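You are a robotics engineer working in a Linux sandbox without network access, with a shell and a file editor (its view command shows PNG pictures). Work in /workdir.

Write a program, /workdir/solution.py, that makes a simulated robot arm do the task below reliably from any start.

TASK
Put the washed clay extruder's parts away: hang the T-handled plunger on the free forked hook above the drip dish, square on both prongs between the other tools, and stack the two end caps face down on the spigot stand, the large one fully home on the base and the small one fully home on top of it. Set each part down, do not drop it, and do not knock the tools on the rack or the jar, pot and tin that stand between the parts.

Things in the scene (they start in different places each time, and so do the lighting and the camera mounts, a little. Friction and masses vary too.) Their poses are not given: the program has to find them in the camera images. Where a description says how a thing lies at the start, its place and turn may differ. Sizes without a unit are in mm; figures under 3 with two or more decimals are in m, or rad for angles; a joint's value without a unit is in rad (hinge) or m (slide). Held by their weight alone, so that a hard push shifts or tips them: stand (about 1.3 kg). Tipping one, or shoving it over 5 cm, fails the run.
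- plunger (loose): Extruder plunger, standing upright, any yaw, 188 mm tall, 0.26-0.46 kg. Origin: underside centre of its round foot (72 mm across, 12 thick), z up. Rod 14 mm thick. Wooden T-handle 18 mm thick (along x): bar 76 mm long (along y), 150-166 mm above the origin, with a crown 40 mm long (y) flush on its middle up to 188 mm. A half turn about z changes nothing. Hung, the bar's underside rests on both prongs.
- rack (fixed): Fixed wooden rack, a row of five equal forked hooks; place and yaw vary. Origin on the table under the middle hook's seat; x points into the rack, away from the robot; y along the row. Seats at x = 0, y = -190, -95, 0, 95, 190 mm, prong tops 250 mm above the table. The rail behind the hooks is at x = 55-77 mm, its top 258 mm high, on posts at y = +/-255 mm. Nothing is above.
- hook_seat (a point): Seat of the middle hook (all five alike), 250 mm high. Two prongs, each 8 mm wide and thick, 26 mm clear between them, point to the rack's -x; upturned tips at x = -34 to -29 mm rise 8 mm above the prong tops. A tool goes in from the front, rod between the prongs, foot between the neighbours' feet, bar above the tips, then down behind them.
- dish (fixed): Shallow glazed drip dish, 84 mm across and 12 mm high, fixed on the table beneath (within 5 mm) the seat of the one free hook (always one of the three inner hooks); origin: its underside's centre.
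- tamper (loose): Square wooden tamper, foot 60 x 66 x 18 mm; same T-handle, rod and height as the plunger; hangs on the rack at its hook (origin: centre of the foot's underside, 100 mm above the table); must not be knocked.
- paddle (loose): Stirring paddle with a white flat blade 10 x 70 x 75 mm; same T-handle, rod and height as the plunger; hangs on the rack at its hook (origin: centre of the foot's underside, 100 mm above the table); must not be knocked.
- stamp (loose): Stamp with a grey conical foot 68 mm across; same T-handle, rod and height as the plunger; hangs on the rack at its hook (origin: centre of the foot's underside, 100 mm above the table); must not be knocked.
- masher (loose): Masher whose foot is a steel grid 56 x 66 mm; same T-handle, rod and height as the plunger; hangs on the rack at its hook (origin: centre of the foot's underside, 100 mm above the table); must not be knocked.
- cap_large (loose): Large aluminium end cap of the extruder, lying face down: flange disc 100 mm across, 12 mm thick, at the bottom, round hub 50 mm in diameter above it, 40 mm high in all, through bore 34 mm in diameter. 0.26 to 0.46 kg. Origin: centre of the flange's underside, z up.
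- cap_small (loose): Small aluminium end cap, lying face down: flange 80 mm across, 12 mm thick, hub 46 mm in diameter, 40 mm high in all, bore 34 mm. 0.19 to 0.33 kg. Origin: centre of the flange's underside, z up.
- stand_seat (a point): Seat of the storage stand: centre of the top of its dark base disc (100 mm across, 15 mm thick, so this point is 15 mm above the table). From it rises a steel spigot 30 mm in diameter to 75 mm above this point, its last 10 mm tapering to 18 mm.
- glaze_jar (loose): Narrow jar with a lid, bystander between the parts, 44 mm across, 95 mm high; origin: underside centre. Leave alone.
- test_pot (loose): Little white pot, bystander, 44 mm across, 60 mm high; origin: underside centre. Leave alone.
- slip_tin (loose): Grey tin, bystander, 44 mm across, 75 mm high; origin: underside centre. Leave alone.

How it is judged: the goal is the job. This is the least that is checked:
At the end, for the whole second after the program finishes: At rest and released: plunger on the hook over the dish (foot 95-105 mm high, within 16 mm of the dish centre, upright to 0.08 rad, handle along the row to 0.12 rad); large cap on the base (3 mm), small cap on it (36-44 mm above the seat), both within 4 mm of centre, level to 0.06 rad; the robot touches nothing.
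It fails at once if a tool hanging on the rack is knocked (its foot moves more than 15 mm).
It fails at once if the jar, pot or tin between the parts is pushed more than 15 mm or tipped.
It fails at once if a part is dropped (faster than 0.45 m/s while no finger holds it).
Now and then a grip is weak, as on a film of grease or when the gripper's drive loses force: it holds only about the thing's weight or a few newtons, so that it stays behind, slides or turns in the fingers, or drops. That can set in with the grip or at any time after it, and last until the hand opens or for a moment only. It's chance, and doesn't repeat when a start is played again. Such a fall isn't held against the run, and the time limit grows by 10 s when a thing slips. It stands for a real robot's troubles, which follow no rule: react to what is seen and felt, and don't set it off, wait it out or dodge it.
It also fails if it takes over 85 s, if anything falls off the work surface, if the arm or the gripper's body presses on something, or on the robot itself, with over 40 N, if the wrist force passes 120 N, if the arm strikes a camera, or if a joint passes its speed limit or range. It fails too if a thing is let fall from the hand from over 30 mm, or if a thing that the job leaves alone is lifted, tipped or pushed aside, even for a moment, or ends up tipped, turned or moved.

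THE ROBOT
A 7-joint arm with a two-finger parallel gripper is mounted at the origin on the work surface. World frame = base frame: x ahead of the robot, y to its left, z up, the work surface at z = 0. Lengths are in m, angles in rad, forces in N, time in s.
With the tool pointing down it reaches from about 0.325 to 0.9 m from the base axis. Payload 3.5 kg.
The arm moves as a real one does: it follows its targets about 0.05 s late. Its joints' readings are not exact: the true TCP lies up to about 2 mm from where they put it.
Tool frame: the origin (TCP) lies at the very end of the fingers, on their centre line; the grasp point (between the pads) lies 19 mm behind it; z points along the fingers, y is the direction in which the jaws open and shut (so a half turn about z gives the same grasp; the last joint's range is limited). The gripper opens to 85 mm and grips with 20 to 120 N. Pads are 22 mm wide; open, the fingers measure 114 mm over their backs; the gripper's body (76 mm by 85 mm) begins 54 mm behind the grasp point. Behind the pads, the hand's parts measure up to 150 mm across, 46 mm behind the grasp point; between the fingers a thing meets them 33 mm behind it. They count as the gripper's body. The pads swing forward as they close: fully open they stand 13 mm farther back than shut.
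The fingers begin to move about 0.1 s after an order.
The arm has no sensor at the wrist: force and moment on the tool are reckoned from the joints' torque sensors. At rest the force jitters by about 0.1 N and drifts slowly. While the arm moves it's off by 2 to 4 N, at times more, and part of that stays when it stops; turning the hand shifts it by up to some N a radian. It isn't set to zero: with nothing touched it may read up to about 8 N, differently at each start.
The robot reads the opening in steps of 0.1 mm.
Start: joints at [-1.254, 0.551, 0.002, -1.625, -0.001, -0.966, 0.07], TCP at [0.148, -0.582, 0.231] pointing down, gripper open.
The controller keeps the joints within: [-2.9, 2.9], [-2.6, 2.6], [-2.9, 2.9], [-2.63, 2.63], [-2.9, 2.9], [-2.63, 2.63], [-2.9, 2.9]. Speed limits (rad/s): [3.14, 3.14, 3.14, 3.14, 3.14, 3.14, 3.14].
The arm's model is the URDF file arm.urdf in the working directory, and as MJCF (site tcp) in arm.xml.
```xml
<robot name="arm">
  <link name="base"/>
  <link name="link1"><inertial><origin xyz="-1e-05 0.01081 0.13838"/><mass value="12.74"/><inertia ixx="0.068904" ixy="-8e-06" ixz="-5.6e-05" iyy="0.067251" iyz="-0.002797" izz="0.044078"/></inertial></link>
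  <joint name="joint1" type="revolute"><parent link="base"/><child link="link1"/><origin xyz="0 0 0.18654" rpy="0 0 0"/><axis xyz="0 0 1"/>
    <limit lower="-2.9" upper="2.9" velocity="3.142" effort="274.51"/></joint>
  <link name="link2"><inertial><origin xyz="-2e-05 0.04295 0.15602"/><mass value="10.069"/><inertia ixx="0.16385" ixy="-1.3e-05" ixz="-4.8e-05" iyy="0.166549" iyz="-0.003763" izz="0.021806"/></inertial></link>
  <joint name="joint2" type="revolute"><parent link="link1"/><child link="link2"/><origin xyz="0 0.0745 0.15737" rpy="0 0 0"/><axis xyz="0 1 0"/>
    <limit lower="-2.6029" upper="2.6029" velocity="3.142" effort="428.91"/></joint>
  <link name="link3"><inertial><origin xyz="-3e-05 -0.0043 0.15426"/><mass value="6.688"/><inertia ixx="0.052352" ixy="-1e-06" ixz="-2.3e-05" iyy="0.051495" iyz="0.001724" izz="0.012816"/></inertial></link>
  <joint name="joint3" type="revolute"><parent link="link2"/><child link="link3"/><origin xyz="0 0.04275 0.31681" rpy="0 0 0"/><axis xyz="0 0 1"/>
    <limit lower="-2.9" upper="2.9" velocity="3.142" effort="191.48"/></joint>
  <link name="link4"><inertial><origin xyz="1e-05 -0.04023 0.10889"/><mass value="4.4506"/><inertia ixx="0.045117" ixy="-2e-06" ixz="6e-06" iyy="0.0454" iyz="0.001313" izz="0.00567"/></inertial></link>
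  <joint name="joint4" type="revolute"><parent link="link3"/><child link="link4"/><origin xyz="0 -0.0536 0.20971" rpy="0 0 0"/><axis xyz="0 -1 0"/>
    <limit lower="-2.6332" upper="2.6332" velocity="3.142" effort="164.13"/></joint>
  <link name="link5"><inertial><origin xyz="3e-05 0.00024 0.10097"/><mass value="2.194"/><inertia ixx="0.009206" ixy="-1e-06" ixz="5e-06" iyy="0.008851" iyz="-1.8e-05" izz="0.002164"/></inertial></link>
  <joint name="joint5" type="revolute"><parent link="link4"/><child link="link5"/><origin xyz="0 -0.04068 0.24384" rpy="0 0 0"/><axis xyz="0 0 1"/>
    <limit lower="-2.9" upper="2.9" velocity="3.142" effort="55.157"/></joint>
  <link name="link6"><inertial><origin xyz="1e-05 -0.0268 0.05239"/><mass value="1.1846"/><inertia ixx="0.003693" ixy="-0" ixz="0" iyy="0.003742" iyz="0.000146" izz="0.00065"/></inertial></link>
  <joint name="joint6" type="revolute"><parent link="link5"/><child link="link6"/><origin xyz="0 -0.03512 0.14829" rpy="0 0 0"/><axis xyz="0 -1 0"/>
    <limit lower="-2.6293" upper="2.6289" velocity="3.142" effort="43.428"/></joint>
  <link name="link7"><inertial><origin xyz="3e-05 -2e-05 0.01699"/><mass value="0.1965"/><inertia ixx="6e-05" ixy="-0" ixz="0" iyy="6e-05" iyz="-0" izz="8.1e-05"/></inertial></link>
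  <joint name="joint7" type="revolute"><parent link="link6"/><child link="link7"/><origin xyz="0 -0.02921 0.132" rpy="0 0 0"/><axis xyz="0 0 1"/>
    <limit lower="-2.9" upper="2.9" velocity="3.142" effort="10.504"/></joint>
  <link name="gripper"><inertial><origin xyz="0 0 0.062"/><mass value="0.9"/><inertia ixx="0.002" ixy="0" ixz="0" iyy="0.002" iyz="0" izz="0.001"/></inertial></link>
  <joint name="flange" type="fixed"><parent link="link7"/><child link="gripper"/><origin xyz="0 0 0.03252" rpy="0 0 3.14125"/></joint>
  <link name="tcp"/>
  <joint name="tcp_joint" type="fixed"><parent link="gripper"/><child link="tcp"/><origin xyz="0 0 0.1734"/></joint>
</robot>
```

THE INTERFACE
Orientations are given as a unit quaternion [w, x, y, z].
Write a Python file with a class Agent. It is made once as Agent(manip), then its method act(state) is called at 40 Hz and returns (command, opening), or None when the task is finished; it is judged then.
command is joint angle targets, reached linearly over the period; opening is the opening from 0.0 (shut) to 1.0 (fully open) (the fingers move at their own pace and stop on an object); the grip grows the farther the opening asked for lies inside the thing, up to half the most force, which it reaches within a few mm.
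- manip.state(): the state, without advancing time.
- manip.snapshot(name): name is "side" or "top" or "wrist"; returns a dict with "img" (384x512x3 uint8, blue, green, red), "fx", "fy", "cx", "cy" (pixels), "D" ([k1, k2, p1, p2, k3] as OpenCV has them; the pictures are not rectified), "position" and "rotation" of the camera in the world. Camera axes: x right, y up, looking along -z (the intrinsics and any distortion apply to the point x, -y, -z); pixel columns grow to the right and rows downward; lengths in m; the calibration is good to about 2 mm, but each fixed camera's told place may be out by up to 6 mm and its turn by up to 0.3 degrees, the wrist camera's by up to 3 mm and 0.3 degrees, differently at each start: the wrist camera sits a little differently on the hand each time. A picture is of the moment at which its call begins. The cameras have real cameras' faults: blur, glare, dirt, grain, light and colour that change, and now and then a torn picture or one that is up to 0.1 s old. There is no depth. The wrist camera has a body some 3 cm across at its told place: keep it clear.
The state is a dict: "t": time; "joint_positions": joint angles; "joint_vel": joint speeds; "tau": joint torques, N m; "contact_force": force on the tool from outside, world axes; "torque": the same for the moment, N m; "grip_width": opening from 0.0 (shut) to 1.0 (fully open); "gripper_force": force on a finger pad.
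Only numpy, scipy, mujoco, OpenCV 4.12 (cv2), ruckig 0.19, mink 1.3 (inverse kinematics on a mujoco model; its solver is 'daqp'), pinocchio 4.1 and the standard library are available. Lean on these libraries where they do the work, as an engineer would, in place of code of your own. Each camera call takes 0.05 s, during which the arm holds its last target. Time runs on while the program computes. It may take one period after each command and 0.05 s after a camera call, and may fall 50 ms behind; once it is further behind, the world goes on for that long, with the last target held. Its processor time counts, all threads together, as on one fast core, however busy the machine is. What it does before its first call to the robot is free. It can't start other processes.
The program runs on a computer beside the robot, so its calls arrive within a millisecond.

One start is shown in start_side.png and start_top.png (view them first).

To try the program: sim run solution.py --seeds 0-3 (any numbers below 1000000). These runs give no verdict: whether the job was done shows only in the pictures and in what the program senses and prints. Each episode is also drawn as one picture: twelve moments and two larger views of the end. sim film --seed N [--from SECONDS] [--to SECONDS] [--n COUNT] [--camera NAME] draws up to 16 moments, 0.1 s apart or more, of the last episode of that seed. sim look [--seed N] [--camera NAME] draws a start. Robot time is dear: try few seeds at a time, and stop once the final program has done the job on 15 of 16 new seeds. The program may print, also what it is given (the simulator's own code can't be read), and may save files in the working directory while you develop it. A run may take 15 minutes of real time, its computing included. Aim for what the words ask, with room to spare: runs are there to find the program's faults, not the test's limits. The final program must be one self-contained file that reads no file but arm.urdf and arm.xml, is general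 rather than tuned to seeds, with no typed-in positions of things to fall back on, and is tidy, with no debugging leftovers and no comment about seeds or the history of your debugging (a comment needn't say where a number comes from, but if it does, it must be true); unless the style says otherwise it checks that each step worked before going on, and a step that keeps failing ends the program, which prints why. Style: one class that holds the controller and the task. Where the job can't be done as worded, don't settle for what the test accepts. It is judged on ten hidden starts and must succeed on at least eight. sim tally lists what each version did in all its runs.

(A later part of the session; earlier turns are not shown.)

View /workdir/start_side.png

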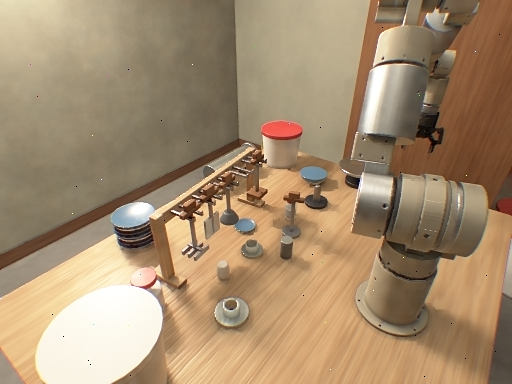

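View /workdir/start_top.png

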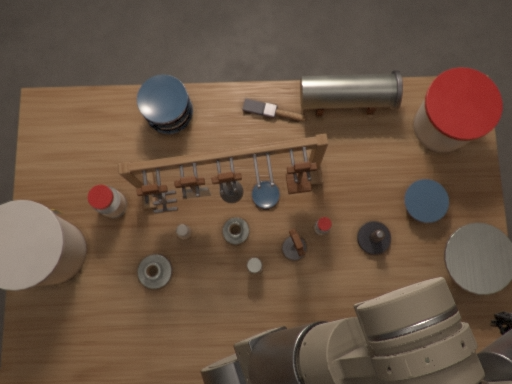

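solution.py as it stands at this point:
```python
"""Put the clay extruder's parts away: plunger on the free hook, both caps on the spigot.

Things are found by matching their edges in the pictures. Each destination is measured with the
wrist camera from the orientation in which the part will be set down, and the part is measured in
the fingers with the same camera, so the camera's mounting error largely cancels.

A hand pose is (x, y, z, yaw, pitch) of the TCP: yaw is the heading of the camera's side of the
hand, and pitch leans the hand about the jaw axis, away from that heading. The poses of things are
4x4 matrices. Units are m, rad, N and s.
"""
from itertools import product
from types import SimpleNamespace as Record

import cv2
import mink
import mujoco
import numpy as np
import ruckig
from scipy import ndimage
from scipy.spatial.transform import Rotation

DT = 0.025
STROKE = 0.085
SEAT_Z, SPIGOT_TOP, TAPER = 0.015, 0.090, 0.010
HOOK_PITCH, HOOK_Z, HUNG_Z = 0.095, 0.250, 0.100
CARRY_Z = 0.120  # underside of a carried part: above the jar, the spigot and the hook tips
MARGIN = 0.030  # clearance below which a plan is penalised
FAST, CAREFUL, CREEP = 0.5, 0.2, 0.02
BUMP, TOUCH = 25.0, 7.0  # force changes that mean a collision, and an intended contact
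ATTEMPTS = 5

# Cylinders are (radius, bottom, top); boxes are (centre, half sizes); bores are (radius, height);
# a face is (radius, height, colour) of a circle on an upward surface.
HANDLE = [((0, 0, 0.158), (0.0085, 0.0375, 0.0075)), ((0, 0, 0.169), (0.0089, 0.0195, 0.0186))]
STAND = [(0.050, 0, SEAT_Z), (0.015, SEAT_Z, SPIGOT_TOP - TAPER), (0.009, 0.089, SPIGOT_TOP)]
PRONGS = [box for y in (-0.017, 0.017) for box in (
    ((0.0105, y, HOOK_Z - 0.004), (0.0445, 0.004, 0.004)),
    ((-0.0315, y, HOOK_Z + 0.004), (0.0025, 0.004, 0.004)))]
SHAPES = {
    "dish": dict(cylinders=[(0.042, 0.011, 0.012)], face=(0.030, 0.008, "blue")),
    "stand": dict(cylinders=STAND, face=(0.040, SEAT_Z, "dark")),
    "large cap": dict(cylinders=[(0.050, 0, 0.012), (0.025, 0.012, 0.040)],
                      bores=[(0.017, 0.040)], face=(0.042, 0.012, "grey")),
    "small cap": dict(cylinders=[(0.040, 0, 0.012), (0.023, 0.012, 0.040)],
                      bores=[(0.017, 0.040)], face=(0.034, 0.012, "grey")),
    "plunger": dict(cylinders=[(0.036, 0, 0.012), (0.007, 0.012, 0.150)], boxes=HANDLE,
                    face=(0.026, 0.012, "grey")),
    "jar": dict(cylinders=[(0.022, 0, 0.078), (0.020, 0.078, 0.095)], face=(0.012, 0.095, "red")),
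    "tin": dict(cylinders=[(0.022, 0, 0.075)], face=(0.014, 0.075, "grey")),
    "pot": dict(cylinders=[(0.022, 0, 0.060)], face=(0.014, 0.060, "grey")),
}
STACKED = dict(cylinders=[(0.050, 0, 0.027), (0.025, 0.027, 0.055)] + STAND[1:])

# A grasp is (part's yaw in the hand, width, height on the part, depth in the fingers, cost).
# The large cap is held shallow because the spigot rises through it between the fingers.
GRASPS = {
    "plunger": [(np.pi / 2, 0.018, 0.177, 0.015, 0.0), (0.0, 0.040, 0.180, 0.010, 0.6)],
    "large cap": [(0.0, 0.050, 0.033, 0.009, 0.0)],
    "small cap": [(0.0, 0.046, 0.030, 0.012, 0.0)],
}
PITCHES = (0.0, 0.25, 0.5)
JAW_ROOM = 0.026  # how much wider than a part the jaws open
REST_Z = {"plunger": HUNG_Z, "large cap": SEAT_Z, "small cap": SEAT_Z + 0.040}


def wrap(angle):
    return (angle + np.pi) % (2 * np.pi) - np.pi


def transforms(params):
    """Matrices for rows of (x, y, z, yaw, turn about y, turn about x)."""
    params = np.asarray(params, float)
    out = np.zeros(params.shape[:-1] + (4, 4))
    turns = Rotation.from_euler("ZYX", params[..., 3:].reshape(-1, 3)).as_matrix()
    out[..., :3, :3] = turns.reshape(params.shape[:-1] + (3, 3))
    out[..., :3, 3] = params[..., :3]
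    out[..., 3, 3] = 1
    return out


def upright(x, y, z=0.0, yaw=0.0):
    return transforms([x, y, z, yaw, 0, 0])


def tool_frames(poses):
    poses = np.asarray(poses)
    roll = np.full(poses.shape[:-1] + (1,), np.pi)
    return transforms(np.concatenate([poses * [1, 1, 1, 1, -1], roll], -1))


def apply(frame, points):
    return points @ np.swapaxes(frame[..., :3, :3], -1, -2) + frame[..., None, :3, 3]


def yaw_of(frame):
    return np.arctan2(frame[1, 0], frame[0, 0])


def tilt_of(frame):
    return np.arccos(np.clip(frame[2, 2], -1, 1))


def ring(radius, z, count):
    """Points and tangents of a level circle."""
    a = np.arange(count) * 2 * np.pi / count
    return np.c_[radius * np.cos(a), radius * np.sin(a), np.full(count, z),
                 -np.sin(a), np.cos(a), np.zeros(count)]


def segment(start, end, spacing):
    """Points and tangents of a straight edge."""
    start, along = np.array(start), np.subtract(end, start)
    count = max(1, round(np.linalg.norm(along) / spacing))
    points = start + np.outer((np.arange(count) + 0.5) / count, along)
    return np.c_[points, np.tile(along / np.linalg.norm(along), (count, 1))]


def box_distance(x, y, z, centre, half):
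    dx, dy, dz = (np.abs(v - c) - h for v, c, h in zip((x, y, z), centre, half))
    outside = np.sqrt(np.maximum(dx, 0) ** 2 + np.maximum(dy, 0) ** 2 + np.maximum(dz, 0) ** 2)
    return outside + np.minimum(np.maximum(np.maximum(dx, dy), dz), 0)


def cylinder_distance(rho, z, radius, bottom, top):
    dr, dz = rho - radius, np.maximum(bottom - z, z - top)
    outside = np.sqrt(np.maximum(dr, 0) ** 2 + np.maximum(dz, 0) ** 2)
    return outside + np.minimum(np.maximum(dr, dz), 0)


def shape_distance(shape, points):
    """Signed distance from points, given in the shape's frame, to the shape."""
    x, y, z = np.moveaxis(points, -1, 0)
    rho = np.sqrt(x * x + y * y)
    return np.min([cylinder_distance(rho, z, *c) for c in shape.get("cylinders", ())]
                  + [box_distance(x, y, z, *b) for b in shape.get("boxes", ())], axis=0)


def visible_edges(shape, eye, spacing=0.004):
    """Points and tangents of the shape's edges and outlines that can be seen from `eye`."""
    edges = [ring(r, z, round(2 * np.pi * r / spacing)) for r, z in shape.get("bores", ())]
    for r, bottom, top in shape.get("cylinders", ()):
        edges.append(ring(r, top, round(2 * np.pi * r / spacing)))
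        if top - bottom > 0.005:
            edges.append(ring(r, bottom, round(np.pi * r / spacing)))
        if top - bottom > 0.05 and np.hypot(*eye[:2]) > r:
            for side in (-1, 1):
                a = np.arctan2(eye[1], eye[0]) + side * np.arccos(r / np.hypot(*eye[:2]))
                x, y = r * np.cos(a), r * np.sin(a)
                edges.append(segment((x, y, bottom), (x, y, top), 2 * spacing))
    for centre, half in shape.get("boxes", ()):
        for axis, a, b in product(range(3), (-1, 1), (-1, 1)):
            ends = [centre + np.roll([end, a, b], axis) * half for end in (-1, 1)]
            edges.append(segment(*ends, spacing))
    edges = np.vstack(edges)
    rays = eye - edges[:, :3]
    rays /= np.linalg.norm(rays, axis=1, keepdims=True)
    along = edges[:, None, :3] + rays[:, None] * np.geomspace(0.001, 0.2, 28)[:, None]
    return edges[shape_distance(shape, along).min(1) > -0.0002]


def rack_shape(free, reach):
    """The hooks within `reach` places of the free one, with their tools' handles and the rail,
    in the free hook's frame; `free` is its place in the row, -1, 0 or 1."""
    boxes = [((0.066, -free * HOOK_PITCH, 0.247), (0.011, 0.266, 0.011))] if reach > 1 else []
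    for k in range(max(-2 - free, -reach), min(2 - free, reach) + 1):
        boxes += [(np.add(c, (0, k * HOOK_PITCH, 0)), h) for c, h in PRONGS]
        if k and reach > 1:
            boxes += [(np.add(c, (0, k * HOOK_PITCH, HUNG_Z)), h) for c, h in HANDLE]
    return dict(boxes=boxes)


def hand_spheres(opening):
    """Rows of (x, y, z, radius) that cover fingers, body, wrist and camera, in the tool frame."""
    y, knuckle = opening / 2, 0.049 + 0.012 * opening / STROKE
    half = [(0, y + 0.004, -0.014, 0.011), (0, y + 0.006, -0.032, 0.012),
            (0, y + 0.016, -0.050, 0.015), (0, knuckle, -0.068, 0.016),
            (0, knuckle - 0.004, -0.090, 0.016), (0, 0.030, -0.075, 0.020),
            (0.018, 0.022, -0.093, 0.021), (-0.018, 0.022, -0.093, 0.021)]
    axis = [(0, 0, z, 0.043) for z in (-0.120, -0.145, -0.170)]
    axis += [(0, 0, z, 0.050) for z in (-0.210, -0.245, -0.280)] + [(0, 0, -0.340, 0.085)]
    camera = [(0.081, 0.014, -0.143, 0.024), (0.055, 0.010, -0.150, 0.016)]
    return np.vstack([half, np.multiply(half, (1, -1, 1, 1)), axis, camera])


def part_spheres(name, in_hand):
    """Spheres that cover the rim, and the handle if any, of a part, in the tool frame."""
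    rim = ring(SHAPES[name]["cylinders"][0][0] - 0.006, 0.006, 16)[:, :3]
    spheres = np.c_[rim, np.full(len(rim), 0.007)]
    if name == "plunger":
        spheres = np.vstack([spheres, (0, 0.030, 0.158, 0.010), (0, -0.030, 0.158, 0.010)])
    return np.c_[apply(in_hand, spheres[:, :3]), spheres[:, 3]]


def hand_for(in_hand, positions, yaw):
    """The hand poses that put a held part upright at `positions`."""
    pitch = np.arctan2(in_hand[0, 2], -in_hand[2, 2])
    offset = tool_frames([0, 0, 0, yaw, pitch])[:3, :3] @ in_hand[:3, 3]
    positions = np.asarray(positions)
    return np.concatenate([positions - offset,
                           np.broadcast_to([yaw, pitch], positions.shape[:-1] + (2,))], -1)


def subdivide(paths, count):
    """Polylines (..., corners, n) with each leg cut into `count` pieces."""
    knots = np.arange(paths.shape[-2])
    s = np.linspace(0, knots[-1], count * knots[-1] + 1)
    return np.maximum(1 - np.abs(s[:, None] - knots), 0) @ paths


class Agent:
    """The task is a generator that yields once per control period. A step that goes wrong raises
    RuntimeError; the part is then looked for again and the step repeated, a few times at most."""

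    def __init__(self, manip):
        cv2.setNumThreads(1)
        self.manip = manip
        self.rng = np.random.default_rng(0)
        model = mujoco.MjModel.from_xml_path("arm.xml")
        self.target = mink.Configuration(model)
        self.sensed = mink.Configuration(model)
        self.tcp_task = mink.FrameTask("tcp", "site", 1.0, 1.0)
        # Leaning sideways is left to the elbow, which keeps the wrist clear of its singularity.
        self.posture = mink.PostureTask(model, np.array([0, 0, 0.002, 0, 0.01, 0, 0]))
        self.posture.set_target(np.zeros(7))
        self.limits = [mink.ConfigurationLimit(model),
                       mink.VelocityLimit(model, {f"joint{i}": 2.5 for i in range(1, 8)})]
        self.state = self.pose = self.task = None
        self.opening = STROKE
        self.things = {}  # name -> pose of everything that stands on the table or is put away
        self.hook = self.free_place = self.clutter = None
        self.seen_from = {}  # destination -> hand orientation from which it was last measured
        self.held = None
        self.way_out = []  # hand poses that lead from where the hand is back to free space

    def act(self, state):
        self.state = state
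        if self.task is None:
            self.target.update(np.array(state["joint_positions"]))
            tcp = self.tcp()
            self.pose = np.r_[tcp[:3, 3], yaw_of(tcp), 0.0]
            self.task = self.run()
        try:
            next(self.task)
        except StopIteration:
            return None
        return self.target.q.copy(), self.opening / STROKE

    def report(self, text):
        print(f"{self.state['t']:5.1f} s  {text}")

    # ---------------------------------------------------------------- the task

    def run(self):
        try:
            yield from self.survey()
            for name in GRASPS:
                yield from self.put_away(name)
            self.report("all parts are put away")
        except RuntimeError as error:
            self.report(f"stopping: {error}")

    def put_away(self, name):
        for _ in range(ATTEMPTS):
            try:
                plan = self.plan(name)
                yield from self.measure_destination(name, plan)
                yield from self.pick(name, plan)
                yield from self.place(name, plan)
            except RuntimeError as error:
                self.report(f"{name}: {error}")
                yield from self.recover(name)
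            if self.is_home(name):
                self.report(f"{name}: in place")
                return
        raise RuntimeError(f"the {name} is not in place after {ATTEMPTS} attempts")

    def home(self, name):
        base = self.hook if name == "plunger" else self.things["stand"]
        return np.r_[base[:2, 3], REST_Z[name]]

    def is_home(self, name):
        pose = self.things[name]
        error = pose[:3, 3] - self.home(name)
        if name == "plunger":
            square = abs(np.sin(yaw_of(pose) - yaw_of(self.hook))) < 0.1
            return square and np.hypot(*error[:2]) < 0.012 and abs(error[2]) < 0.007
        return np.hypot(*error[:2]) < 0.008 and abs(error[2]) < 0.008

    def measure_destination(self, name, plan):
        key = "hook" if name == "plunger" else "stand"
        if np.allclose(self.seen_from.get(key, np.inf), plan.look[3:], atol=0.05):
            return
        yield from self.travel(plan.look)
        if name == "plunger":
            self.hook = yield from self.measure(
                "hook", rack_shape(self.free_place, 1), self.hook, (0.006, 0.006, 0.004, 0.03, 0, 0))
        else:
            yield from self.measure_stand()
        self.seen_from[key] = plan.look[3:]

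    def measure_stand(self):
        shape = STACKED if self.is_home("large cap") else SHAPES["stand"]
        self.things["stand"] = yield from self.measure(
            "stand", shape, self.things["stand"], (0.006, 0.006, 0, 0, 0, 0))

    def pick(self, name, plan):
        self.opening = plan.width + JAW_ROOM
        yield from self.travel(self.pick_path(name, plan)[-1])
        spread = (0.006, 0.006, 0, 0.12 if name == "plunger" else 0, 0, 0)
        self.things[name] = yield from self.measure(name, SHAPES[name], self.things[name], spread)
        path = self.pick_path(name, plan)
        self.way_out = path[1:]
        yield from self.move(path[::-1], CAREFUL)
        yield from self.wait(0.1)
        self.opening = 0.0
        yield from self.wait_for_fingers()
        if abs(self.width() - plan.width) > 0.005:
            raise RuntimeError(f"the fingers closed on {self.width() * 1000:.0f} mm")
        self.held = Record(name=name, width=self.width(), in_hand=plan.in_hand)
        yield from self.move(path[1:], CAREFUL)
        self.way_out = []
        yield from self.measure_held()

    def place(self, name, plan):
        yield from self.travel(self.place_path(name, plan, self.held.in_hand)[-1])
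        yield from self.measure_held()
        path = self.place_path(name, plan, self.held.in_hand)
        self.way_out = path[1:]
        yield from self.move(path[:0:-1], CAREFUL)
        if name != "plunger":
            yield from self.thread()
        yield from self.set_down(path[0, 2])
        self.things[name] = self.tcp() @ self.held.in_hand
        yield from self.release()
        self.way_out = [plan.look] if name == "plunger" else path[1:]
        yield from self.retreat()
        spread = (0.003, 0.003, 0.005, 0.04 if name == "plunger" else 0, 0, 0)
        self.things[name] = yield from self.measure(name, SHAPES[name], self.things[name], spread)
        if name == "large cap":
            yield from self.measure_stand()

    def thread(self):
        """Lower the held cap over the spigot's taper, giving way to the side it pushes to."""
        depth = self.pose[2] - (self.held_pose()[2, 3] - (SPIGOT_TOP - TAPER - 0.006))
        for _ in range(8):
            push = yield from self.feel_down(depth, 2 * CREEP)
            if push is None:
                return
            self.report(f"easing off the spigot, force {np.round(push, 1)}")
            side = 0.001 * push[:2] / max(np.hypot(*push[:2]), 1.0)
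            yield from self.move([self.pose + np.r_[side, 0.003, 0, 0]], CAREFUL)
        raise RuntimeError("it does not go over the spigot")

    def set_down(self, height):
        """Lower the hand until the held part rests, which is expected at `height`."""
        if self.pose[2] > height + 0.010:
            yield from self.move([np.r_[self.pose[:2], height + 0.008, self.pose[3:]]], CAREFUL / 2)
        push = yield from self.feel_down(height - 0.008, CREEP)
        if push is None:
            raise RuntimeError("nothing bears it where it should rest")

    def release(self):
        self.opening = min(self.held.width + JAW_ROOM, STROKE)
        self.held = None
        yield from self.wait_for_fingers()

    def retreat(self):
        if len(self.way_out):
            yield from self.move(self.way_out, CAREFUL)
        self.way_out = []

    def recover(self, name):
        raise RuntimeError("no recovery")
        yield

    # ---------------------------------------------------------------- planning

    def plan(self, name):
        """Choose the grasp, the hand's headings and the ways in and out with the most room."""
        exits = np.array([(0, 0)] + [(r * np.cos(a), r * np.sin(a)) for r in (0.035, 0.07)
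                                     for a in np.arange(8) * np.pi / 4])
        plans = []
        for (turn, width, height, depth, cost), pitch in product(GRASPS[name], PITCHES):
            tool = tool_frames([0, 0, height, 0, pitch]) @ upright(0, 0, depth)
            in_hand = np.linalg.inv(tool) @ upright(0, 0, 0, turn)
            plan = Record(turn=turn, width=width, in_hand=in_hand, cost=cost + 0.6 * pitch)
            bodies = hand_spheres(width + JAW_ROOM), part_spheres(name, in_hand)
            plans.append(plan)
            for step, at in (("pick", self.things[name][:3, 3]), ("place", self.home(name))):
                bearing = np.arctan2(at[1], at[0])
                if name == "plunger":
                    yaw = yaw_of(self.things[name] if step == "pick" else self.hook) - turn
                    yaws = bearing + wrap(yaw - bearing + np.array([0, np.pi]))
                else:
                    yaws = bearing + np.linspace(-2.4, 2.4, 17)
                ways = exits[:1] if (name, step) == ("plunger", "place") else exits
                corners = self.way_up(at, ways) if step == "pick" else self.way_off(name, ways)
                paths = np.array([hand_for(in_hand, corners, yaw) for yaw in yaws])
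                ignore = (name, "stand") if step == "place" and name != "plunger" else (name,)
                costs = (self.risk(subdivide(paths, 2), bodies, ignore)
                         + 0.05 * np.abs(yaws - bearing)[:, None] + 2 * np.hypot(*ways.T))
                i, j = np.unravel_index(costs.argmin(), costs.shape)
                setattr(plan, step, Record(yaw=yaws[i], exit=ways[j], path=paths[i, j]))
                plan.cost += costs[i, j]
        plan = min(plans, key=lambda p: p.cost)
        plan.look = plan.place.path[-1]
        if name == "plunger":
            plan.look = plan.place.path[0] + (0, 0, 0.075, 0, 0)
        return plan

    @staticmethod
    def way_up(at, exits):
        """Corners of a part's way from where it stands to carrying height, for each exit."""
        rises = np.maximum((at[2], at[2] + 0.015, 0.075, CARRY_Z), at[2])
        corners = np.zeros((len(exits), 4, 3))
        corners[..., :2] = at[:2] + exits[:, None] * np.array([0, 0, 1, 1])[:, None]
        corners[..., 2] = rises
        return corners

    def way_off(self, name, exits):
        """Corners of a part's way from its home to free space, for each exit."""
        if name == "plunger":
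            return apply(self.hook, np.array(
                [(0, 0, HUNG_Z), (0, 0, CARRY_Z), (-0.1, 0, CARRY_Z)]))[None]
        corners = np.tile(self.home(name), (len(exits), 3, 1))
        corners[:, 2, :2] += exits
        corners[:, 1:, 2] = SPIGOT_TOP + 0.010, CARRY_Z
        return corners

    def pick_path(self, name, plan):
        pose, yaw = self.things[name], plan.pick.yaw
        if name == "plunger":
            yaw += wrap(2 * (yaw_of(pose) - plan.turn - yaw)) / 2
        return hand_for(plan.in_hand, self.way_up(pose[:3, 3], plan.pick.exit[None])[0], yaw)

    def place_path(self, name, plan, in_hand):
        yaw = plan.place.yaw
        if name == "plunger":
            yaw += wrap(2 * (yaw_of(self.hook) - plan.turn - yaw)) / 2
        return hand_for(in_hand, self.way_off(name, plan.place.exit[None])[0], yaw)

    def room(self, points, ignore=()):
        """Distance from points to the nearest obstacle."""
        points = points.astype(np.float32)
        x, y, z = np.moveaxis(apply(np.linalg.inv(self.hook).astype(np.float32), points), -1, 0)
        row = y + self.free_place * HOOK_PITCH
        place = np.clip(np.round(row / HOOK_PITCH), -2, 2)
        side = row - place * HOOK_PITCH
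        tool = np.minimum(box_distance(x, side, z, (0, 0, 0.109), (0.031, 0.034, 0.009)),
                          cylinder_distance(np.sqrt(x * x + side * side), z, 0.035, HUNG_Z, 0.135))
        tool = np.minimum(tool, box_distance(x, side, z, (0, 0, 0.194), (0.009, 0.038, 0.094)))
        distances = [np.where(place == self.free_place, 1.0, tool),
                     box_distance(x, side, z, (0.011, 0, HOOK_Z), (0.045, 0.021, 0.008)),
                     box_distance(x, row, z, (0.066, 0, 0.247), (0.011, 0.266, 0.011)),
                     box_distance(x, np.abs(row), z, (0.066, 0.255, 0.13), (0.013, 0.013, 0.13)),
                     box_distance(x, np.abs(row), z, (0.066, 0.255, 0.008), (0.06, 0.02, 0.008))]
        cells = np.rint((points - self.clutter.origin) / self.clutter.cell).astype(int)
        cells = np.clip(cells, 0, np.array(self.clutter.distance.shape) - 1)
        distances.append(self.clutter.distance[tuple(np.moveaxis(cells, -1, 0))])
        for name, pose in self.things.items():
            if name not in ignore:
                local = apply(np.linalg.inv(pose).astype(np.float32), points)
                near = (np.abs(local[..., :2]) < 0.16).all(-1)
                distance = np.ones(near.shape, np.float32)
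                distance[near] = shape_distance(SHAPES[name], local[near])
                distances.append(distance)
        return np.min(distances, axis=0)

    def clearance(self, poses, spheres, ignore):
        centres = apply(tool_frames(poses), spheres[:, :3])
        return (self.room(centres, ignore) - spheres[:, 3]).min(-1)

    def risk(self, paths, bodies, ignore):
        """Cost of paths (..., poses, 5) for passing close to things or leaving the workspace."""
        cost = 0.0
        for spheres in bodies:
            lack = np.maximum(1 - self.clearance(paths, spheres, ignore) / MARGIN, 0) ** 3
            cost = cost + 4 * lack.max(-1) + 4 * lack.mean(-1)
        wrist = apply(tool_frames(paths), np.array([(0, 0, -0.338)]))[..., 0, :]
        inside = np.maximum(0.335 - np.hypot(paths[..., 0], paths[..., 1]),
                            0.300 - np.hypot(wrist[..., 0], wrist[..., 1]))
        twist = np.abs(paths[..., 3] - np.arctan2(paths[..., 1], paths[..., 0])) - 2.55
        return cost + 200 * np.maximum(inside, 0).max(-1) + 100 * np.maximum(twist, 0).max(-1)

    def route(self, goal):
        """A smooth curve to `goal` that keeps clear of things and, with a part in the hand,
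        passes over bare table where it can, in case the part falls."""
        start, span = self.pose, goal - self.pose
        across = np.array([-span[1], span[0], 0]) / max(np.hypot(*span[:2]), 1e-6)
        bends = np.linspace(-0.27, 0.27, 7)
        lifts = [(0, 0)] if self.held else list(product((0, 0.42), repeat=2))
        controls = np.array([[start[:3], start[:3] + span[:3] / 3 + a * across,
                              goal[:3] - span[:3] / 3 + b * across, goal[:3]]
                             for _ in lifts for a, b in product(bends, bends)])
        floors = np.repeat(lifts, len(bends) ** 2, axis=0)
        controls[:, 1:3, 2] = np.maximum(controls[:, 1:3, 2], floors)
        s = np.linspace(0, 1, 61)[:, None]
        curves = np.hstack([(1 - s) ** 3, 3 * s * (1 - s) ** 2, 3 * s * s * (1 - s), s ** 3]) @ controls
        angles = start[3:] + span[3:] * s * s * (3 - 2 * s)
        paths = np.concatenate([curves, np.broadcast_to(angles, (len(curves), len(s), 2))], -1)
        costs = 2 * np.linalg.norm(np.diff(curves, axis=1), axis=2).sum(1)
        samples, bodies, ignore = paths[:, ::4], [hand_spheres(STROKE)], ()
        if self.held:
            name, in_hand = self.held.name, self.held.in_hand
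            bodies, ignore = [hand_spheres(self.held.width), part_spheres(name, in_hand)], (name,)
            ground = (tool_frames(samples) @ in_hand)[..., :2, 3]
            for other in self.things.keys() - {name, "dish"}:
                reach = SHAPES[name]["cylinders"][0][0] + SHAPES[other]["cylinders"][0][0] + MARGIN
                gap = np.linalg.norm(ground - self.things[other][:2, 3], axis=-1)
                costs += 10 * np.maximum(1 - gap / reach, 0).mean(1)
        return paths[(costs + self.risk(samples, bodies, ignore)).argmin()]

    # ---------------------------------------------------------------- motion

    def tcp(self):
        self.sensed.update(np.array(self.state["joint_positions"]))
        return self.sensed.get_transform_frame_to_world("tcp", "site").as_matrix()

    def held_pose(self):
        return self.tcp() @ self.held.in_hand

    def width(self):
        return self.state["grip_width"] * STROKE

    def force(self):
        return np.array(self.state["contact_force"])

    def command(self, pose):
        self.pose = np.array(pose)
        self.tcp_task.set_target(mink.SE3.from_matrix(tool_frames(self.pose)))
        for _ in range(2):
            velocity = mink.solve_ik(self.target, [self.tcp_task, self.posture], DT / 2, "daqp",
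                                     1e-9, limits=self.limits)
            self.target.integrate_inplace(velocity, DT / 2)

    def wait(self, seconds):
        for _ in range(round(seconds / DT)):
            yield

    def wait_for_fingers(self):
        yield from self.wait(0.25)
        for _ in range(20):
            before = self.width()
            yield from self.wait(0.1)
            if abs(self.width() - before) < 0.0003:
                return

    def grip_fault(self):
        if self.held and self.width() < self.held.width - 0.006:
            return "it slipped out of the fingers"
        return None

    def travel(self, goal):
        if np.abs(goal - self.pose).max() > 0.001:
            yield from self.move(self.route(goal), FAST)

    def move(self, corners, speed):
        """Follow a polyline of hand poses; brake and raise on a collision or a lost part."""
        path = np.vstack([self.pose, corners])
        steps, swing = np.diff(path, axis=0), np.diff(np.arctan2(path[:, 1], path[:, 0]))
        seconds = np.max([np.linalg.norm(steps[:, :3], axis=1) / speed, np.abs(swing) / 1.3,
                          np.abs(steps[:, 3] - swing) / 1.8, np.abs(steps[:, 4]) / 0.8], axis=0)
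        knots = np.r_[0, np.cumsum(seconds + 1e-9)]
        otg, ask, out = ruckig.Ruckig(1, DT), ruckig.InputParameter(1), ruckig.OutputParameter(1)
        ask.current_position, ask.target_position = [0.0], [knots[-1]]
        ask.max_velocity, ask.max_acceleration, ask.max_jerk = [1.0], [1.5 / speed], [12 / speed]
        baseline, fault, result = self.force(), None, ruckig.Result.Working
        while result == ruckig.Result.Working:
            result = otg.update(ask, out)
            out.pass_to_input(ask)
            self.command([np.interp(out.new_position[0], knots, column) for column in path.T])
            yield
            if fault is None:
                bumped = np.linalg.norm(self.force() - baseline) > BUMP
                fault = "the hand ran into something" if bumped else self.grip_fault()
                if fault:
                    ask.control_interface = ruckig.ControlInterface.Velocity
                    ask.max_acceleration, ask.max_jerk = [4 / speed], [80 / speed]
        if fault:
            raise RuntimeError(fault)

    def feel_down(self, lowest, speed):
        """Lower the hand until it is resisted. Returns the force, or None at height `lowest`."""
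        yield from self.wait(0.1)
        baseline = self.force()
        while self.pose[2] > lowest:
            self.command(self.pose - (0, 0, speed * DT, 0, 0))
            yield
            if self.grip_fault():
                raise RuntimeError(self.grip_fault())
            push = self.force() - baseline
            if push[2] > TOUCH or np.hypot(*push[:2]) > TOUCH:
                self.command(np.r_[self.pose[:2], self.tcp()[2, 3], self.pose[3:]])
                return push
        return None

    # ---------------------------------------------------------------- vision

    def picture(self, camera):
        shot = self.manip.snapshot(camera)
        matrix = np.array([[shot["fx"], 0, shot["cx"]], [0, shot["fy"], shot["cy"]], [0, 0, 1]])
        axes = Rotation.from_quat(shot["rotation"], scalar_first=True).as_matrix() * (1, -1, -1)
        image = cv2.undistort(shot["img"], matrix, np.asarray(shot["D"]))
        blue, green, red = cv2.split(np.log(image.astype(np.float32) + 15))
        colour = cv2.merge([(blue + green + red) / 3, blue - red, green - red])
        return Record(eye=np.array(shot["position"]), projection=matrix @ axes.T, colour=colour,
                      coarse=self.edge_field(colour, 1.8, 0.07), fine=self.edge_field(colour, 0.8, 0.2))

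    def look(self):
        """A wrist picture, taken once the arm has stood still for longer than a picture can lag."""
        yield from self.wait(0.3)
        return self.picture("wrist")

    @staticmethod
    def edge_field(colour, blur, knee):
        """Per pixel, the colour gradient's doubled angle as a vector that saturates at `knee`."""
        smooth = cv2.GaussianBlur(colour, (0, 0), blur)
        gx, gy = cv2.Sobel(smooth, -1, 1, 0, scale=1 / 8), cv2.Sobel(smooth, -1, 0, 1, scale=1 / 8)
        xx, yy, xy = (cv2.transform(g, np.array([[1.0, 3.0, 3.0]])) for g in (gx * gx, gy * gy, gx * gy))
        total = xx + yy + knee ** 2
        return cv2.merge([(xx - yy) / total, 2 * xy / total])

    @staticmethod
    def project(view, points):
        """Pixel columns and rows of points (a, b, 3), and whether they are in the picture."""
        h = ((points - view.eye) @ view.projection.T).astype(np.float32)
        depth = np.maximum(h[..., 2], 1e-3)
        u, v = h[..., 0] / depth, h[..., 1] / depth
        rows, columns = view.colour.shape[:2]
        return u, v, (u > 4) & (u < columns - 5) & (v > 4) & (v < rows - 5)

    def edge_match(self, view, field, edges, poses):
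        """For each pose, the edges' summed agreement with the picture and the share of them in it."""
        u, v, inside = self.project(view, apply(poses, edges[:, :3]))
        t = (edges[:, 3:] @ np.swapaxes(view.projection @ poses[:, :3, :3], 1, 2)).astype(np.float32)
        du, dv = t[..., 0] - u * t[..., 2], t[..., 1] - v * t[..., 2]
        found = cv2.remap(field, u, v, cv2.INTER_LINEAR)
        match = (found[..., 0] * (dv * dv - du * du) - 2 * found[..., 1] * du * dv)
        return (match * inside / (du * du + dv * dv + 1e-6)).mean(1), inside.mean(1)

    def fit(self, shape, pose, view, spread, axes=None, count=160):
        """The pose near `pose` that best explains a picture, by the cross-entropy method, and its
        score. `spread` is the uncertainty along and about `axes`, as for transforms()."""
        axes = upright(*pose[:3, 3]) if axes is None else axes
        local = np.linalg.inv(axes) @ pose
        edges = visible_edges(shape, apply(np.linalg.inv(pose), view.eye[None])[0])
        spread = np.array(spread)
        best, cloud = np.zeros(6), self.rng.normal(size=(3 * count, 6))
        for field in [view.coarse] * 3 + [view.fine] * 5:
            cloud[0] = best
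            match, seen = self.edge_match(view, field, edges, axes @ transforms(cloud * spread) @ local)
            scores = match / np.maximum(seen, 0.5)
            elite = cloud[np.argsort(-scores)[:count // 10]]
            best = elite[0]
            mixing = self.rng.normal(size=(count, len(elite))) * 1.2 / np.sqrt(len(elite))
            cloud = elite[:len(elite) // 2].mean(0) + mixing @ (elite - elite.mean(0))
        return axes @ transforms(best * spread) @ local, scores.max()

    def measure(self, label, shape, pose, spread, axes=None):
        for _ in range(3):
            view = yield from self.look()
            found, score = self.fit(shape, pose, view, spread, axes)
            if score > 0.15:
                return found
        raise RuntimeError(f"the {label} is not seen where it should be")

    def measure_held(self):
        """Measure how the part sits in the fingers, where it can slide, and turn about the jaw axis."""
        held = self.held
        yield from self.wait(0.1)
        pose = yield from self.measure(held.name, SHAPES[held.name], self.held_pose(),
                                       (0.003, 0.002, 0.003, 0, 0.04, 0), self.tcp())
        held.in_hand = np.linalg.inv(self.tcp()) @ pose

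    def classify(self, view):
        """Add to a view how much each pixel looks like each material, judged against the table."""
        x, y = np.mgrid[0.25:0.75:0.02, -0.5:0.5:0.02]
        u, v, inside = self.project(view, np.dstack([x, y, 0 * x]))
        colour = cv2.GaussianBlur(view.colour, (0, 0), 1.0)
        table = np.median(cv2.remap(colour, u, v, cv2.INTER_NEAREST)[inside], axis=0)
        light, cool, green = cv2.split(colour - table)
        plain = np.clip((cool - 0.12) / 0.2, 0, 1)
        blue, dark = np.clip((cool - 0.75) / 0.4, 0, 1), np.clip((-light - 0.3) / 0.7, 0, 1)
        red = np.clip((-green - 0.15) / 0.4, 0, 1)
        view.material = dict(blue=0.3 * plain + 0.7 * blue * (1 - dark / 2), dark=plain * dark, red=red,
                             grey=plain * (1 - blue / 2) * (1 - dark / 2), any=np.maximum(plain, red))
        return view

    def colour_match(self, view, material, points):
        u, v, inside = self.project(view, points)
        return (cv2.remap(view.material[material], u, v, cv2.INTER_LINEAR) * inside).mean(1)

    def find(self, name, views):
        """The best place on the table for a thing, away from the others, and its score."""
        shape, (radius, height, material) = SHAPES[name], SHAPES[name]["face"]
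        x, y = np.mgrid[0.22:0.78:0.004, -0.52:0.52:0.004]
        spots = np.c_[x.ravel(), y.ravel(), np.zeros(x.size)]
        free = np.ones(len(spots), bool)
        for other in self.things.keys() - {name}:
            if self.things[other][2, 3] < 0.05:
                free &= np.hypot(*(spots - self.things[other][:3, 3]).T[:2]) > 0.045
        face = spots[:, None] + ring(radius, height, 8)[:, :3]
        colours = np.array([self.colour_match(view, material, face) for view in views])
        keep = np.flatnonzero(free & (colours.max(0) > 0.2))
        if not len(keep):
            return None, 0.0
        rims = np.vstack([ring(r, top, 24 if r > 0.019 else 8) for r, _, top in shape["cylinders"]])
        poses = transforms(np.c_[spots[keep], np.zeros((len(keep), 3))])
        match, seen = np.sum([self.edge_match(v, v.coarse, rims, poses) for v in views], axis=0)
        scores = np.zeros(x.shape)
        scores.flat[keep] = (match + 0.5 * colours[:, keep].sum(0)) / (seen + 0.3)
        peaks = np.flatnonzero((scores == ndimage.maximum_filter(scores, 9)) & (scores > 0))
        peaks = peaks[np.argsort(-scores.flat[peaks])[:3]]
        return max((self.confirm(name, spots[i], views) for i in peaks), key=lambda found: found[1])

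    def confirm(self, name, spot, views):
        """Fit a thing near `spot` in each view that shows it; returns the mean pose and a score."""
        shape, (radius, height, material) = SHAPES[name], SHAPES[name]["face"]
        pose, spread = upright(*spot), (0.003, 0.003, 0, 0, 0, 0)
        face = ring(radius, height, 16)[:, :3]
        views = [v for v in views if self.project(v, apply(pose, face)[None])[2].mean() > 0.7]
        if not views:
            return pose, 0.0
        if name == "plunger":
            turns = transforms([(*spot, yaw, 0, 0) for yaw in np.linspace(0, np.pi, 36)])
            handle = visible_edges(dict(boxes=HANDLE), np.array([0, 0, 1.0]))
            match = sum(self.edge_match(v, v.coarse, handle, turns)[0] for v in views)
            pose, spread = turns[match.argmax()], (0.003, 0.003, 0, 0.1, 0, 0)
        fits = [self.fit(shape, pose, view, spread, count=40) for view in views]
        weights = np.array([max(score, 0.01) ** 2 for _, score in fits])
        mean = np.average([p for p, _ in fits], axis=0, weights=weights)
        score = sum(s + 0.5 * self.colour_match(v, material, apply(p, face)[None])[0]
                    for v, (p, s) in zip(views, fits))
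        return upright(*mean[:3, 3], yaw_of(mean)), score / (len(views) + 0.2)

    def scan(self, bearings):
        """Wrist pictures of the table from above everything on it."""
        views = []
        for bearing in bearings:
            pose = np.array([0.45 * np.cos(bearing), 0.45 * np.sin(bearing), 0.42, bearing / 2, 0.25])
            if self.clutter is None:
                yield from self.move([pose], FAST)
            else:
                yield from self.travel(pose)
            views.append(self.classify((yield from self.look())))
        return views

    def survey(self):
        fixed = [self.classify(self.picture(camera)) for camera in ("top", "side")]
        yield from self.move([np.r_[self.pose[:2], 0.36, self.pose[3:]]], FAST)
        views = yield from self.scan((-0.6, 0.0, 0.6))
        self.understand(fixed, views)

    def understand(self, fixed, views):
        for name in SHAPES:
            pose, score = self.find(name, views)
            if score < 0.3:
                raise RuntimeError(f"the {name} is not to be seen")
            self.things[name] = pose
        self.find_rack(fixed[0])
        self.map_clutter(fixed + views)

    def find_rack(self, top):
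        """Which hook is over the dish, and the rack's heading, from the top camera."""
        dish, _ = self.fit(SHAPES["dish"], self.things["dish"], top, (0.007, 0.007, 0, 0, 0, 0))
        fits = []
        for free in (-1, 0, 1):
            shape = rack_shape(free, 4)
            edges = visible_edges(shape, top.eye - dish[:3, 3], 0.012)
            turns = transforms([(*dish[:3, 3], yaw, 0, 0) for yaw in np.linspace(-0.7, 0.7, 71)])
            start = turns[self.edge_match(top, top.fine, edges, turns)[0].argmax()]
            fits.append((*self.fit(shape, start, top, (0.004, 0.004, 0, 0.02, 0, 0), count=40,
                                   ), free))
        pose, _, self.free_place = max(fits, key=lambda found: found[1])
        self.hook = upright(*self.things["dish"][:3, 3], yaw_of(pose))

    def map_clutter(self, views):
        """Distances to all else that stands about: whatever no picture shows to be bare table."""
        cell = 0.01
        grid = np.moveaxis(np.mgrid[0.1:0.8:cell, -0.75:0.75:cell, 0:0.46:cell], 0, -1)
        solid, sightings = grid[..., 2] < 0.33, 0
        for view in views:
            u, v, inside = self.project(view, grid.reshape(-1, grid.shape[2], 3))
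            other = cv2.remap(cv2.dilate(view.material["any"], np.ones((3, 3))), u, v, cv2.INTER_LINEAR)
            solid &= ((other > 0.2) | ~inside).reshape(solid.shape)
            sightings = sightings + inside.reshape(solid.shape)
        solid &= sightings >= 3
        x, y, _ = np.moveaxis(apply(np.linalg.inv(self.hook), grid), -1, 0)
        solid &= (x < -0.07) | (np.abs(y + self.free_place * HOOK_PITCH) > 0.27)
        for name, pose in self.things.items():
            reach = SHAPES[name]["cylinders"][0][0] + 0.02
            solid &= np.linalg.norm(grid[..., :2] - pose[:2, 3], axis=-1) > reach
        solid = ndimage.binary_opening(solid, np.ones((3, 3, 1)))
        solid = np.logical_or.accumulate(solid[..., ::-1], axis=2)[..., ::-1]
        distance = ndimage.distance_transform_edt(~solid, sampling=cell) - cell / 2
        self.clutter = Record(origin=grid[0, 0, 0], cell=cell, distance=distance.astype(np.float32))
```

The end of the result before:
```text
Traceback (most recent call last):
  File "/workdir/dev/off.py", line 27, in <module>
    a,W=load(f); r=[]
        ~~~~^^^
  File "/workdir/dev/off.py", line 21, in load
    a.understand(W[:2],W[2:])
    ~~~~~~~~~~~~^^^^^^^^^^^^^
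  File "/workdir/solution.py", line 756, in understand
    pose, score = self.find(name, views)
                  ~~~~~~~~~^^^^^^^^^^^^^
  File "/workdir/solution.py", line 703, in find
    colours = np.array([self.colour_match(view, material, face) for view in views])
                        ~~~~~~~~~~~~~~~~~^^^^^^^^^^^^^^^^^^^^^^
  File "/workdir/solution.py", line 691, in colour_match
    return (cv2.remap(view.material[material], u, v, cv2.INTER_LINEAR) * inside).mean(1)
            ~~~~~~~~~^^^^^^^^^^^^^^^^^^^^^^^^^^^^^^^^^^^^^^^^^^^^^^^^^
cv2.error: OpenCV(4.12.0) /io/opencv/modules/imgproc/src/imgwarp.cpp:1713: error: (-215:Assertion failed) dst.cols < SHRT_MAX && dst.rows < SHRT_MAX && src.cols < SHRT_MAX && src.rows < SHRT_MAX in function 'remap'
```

```bash
cd /workdir; sed -i 's/0.22:0.78:0.004, -0.52:0.52:0.004/0.24:0.75:0.004, -0.5:0.5:0.004/' solution.py; wc -l solution.py; OMP_NUM_THREADS=1 OPENBLAS_NUM_THREADS=1 python3 dev/off.py data/s*.pkl
```

View /tmp/m.png

```text
796 solution.py
data/s0_0.2445.pkl 1.06 7.58 1 -0.163 {'dish': [1.13, 0.5, 0.61], 'stand': [1.13, 0.27, 0.25], 'large cap': [0.97, 0.37, 0.36], 'small cap': [0.98, 0.44, 0.64], 'plunger': [0.86, 0.34, 0.36], 'jar': [1.05, 0.25, 0.16], 'tin': [1.01, 0.52, 0.55], 'pot': [0.66, 0.59, 0.49]}
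   plunger 0.15 cost 7.08 0.0 [0.577 0.258 0.17  1.8   0.   ] [0. 0.] [ 0.657  0.066  0.27  -0.163  0.   ] [0. 0.]
   large cap 0.61 cost 1.00 0.0 [ 0.453 -0.37   0.025 -1.281  0.5  ] [0.    0.035] [ 0.443  0.069  0.04  -0.738  0.5  ] [0. 0.]
   small cap 0.61 cost 3.23 0.0 [ 0.446 -0.208  0.018 -0.436  0.   ] [0. 0.] [0.44  0.072 0.073 0.162 0.   ] [0. 0.]
data/s1_0.2575.pkl 2.13 4.79 1 0.041 {'dish': [1.26, 0.58, 0.0], 'stand': [1.17, 0.19, 0.0], 'large cap': [0.96, 0.34, 0.0], 'small cap': [1.03, 0.0, 0.39], 'plunger': [0.78, 0.0, 0.34], 'jar': [1.09, 0.0, 0.34], 'tin': [0.94, 0.53, 0.46], 'pot': [0.6, 0.52, 0.52]}
   plunger 0.19 cost 7.01 0.0 [0.385 0.207 0.17  0.639 0.   ] [0. 0.] [ 0.638 -0.009  0.27   0.041  0.   ] [0. 0.]
   large cap 0.61 cost 0.06 0.0 [0.346 0.331 0.024 0.763 0.   ] [0. 0.] [ 0.513 -0.152  0.039 -1.189  0.   ] [0. 0.]
   small cap 0.59 cost 3.75 0.0 [ 0.423 -0.346  0.018 -1.283  0.25 ] [-0.025  0.025] [ 0.516 -0.153  0.073 -0.289  0.25 ] [0. 0.]
data/s2_0.2330.pkl 0.35 5.83 0 -0.002 {'dish': [1.08, 0.57, 0.5], 'stand': [1.1, 0.33, 0.27], 'large cap': [0.88, 0.0, 0.4], 'small cap': [1.03, 0.0, 0.44], 'plunger': [0.73, 0.51, 0.0], 'jar': [1.09, 0.0, 0.36], 'tin': [0.95, 0.49, 0.55], 'pot': [0.74, 0.57, 0.56]}
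   plunger 0.18 cost 9.54 1.5707963267948966 [ 0.482  0.4    0.162 -1.171  0.25 ] [0. 0.] [0.593 0.035 0.262 1.569 0.25 ] [0. 0.]
   large cap 0.65 cost 8.17 0.0 [ 0.535 -0.37   0.025 -2.7    0.5  ] [0.025 0.025] [ 0.515 -0.095  0.04  -0.183  0.5  ] [-0.035  0.   ]
   small cap 0.79 cost 4.09 0.0 [0.47  0.159 0.019 1.218 0.5  ] [0. 0.] [ 0.516 -0.095  0.074 -0.183  0.5  ] [-0.035  0.   ]
data/s3_0.2526.pkl 0.28 5.0 1 -0.132 {'dish': [1.08, 0.73, 0.58], 'stand': [0.86, 0.0, 0.28], 'large cap': [0.98, 0.37, 0.0], 'small cap': [1.08, 0.3, 0.0], 'plunger': [0.72, 0.0, 0.28], 'jar': [1.06, 0.0, 0.0], 'tin': [1.09, 0.74, 0.53], 'pot': [0.8, 0.56, 0.49]}
   plunger 0.17 cost 10.35 0.0 [ 0.327 -0.396  0.17  -1.344  0.   ] [0. 0.] [ 0.578  0.038  0.27  -0.132  0.   ] [0. 0.]
   large cap 0.62 cost 51.12 0.0 [0.333 0.39  0.025 0.864 0.5  ] [0. 0.] [ 0.527 -0.204  0.04  -0.071  0.5  ] [-0.07  0.  ]
   small cap 0.71 cost 47.36 0.0 [ 0.471  0.018  0.019 -1.15   0.5  ] [0. 0.] [ 0.529 -0.204  0.074 -0.071  0.5  ] [-0.07  0.  ]
```

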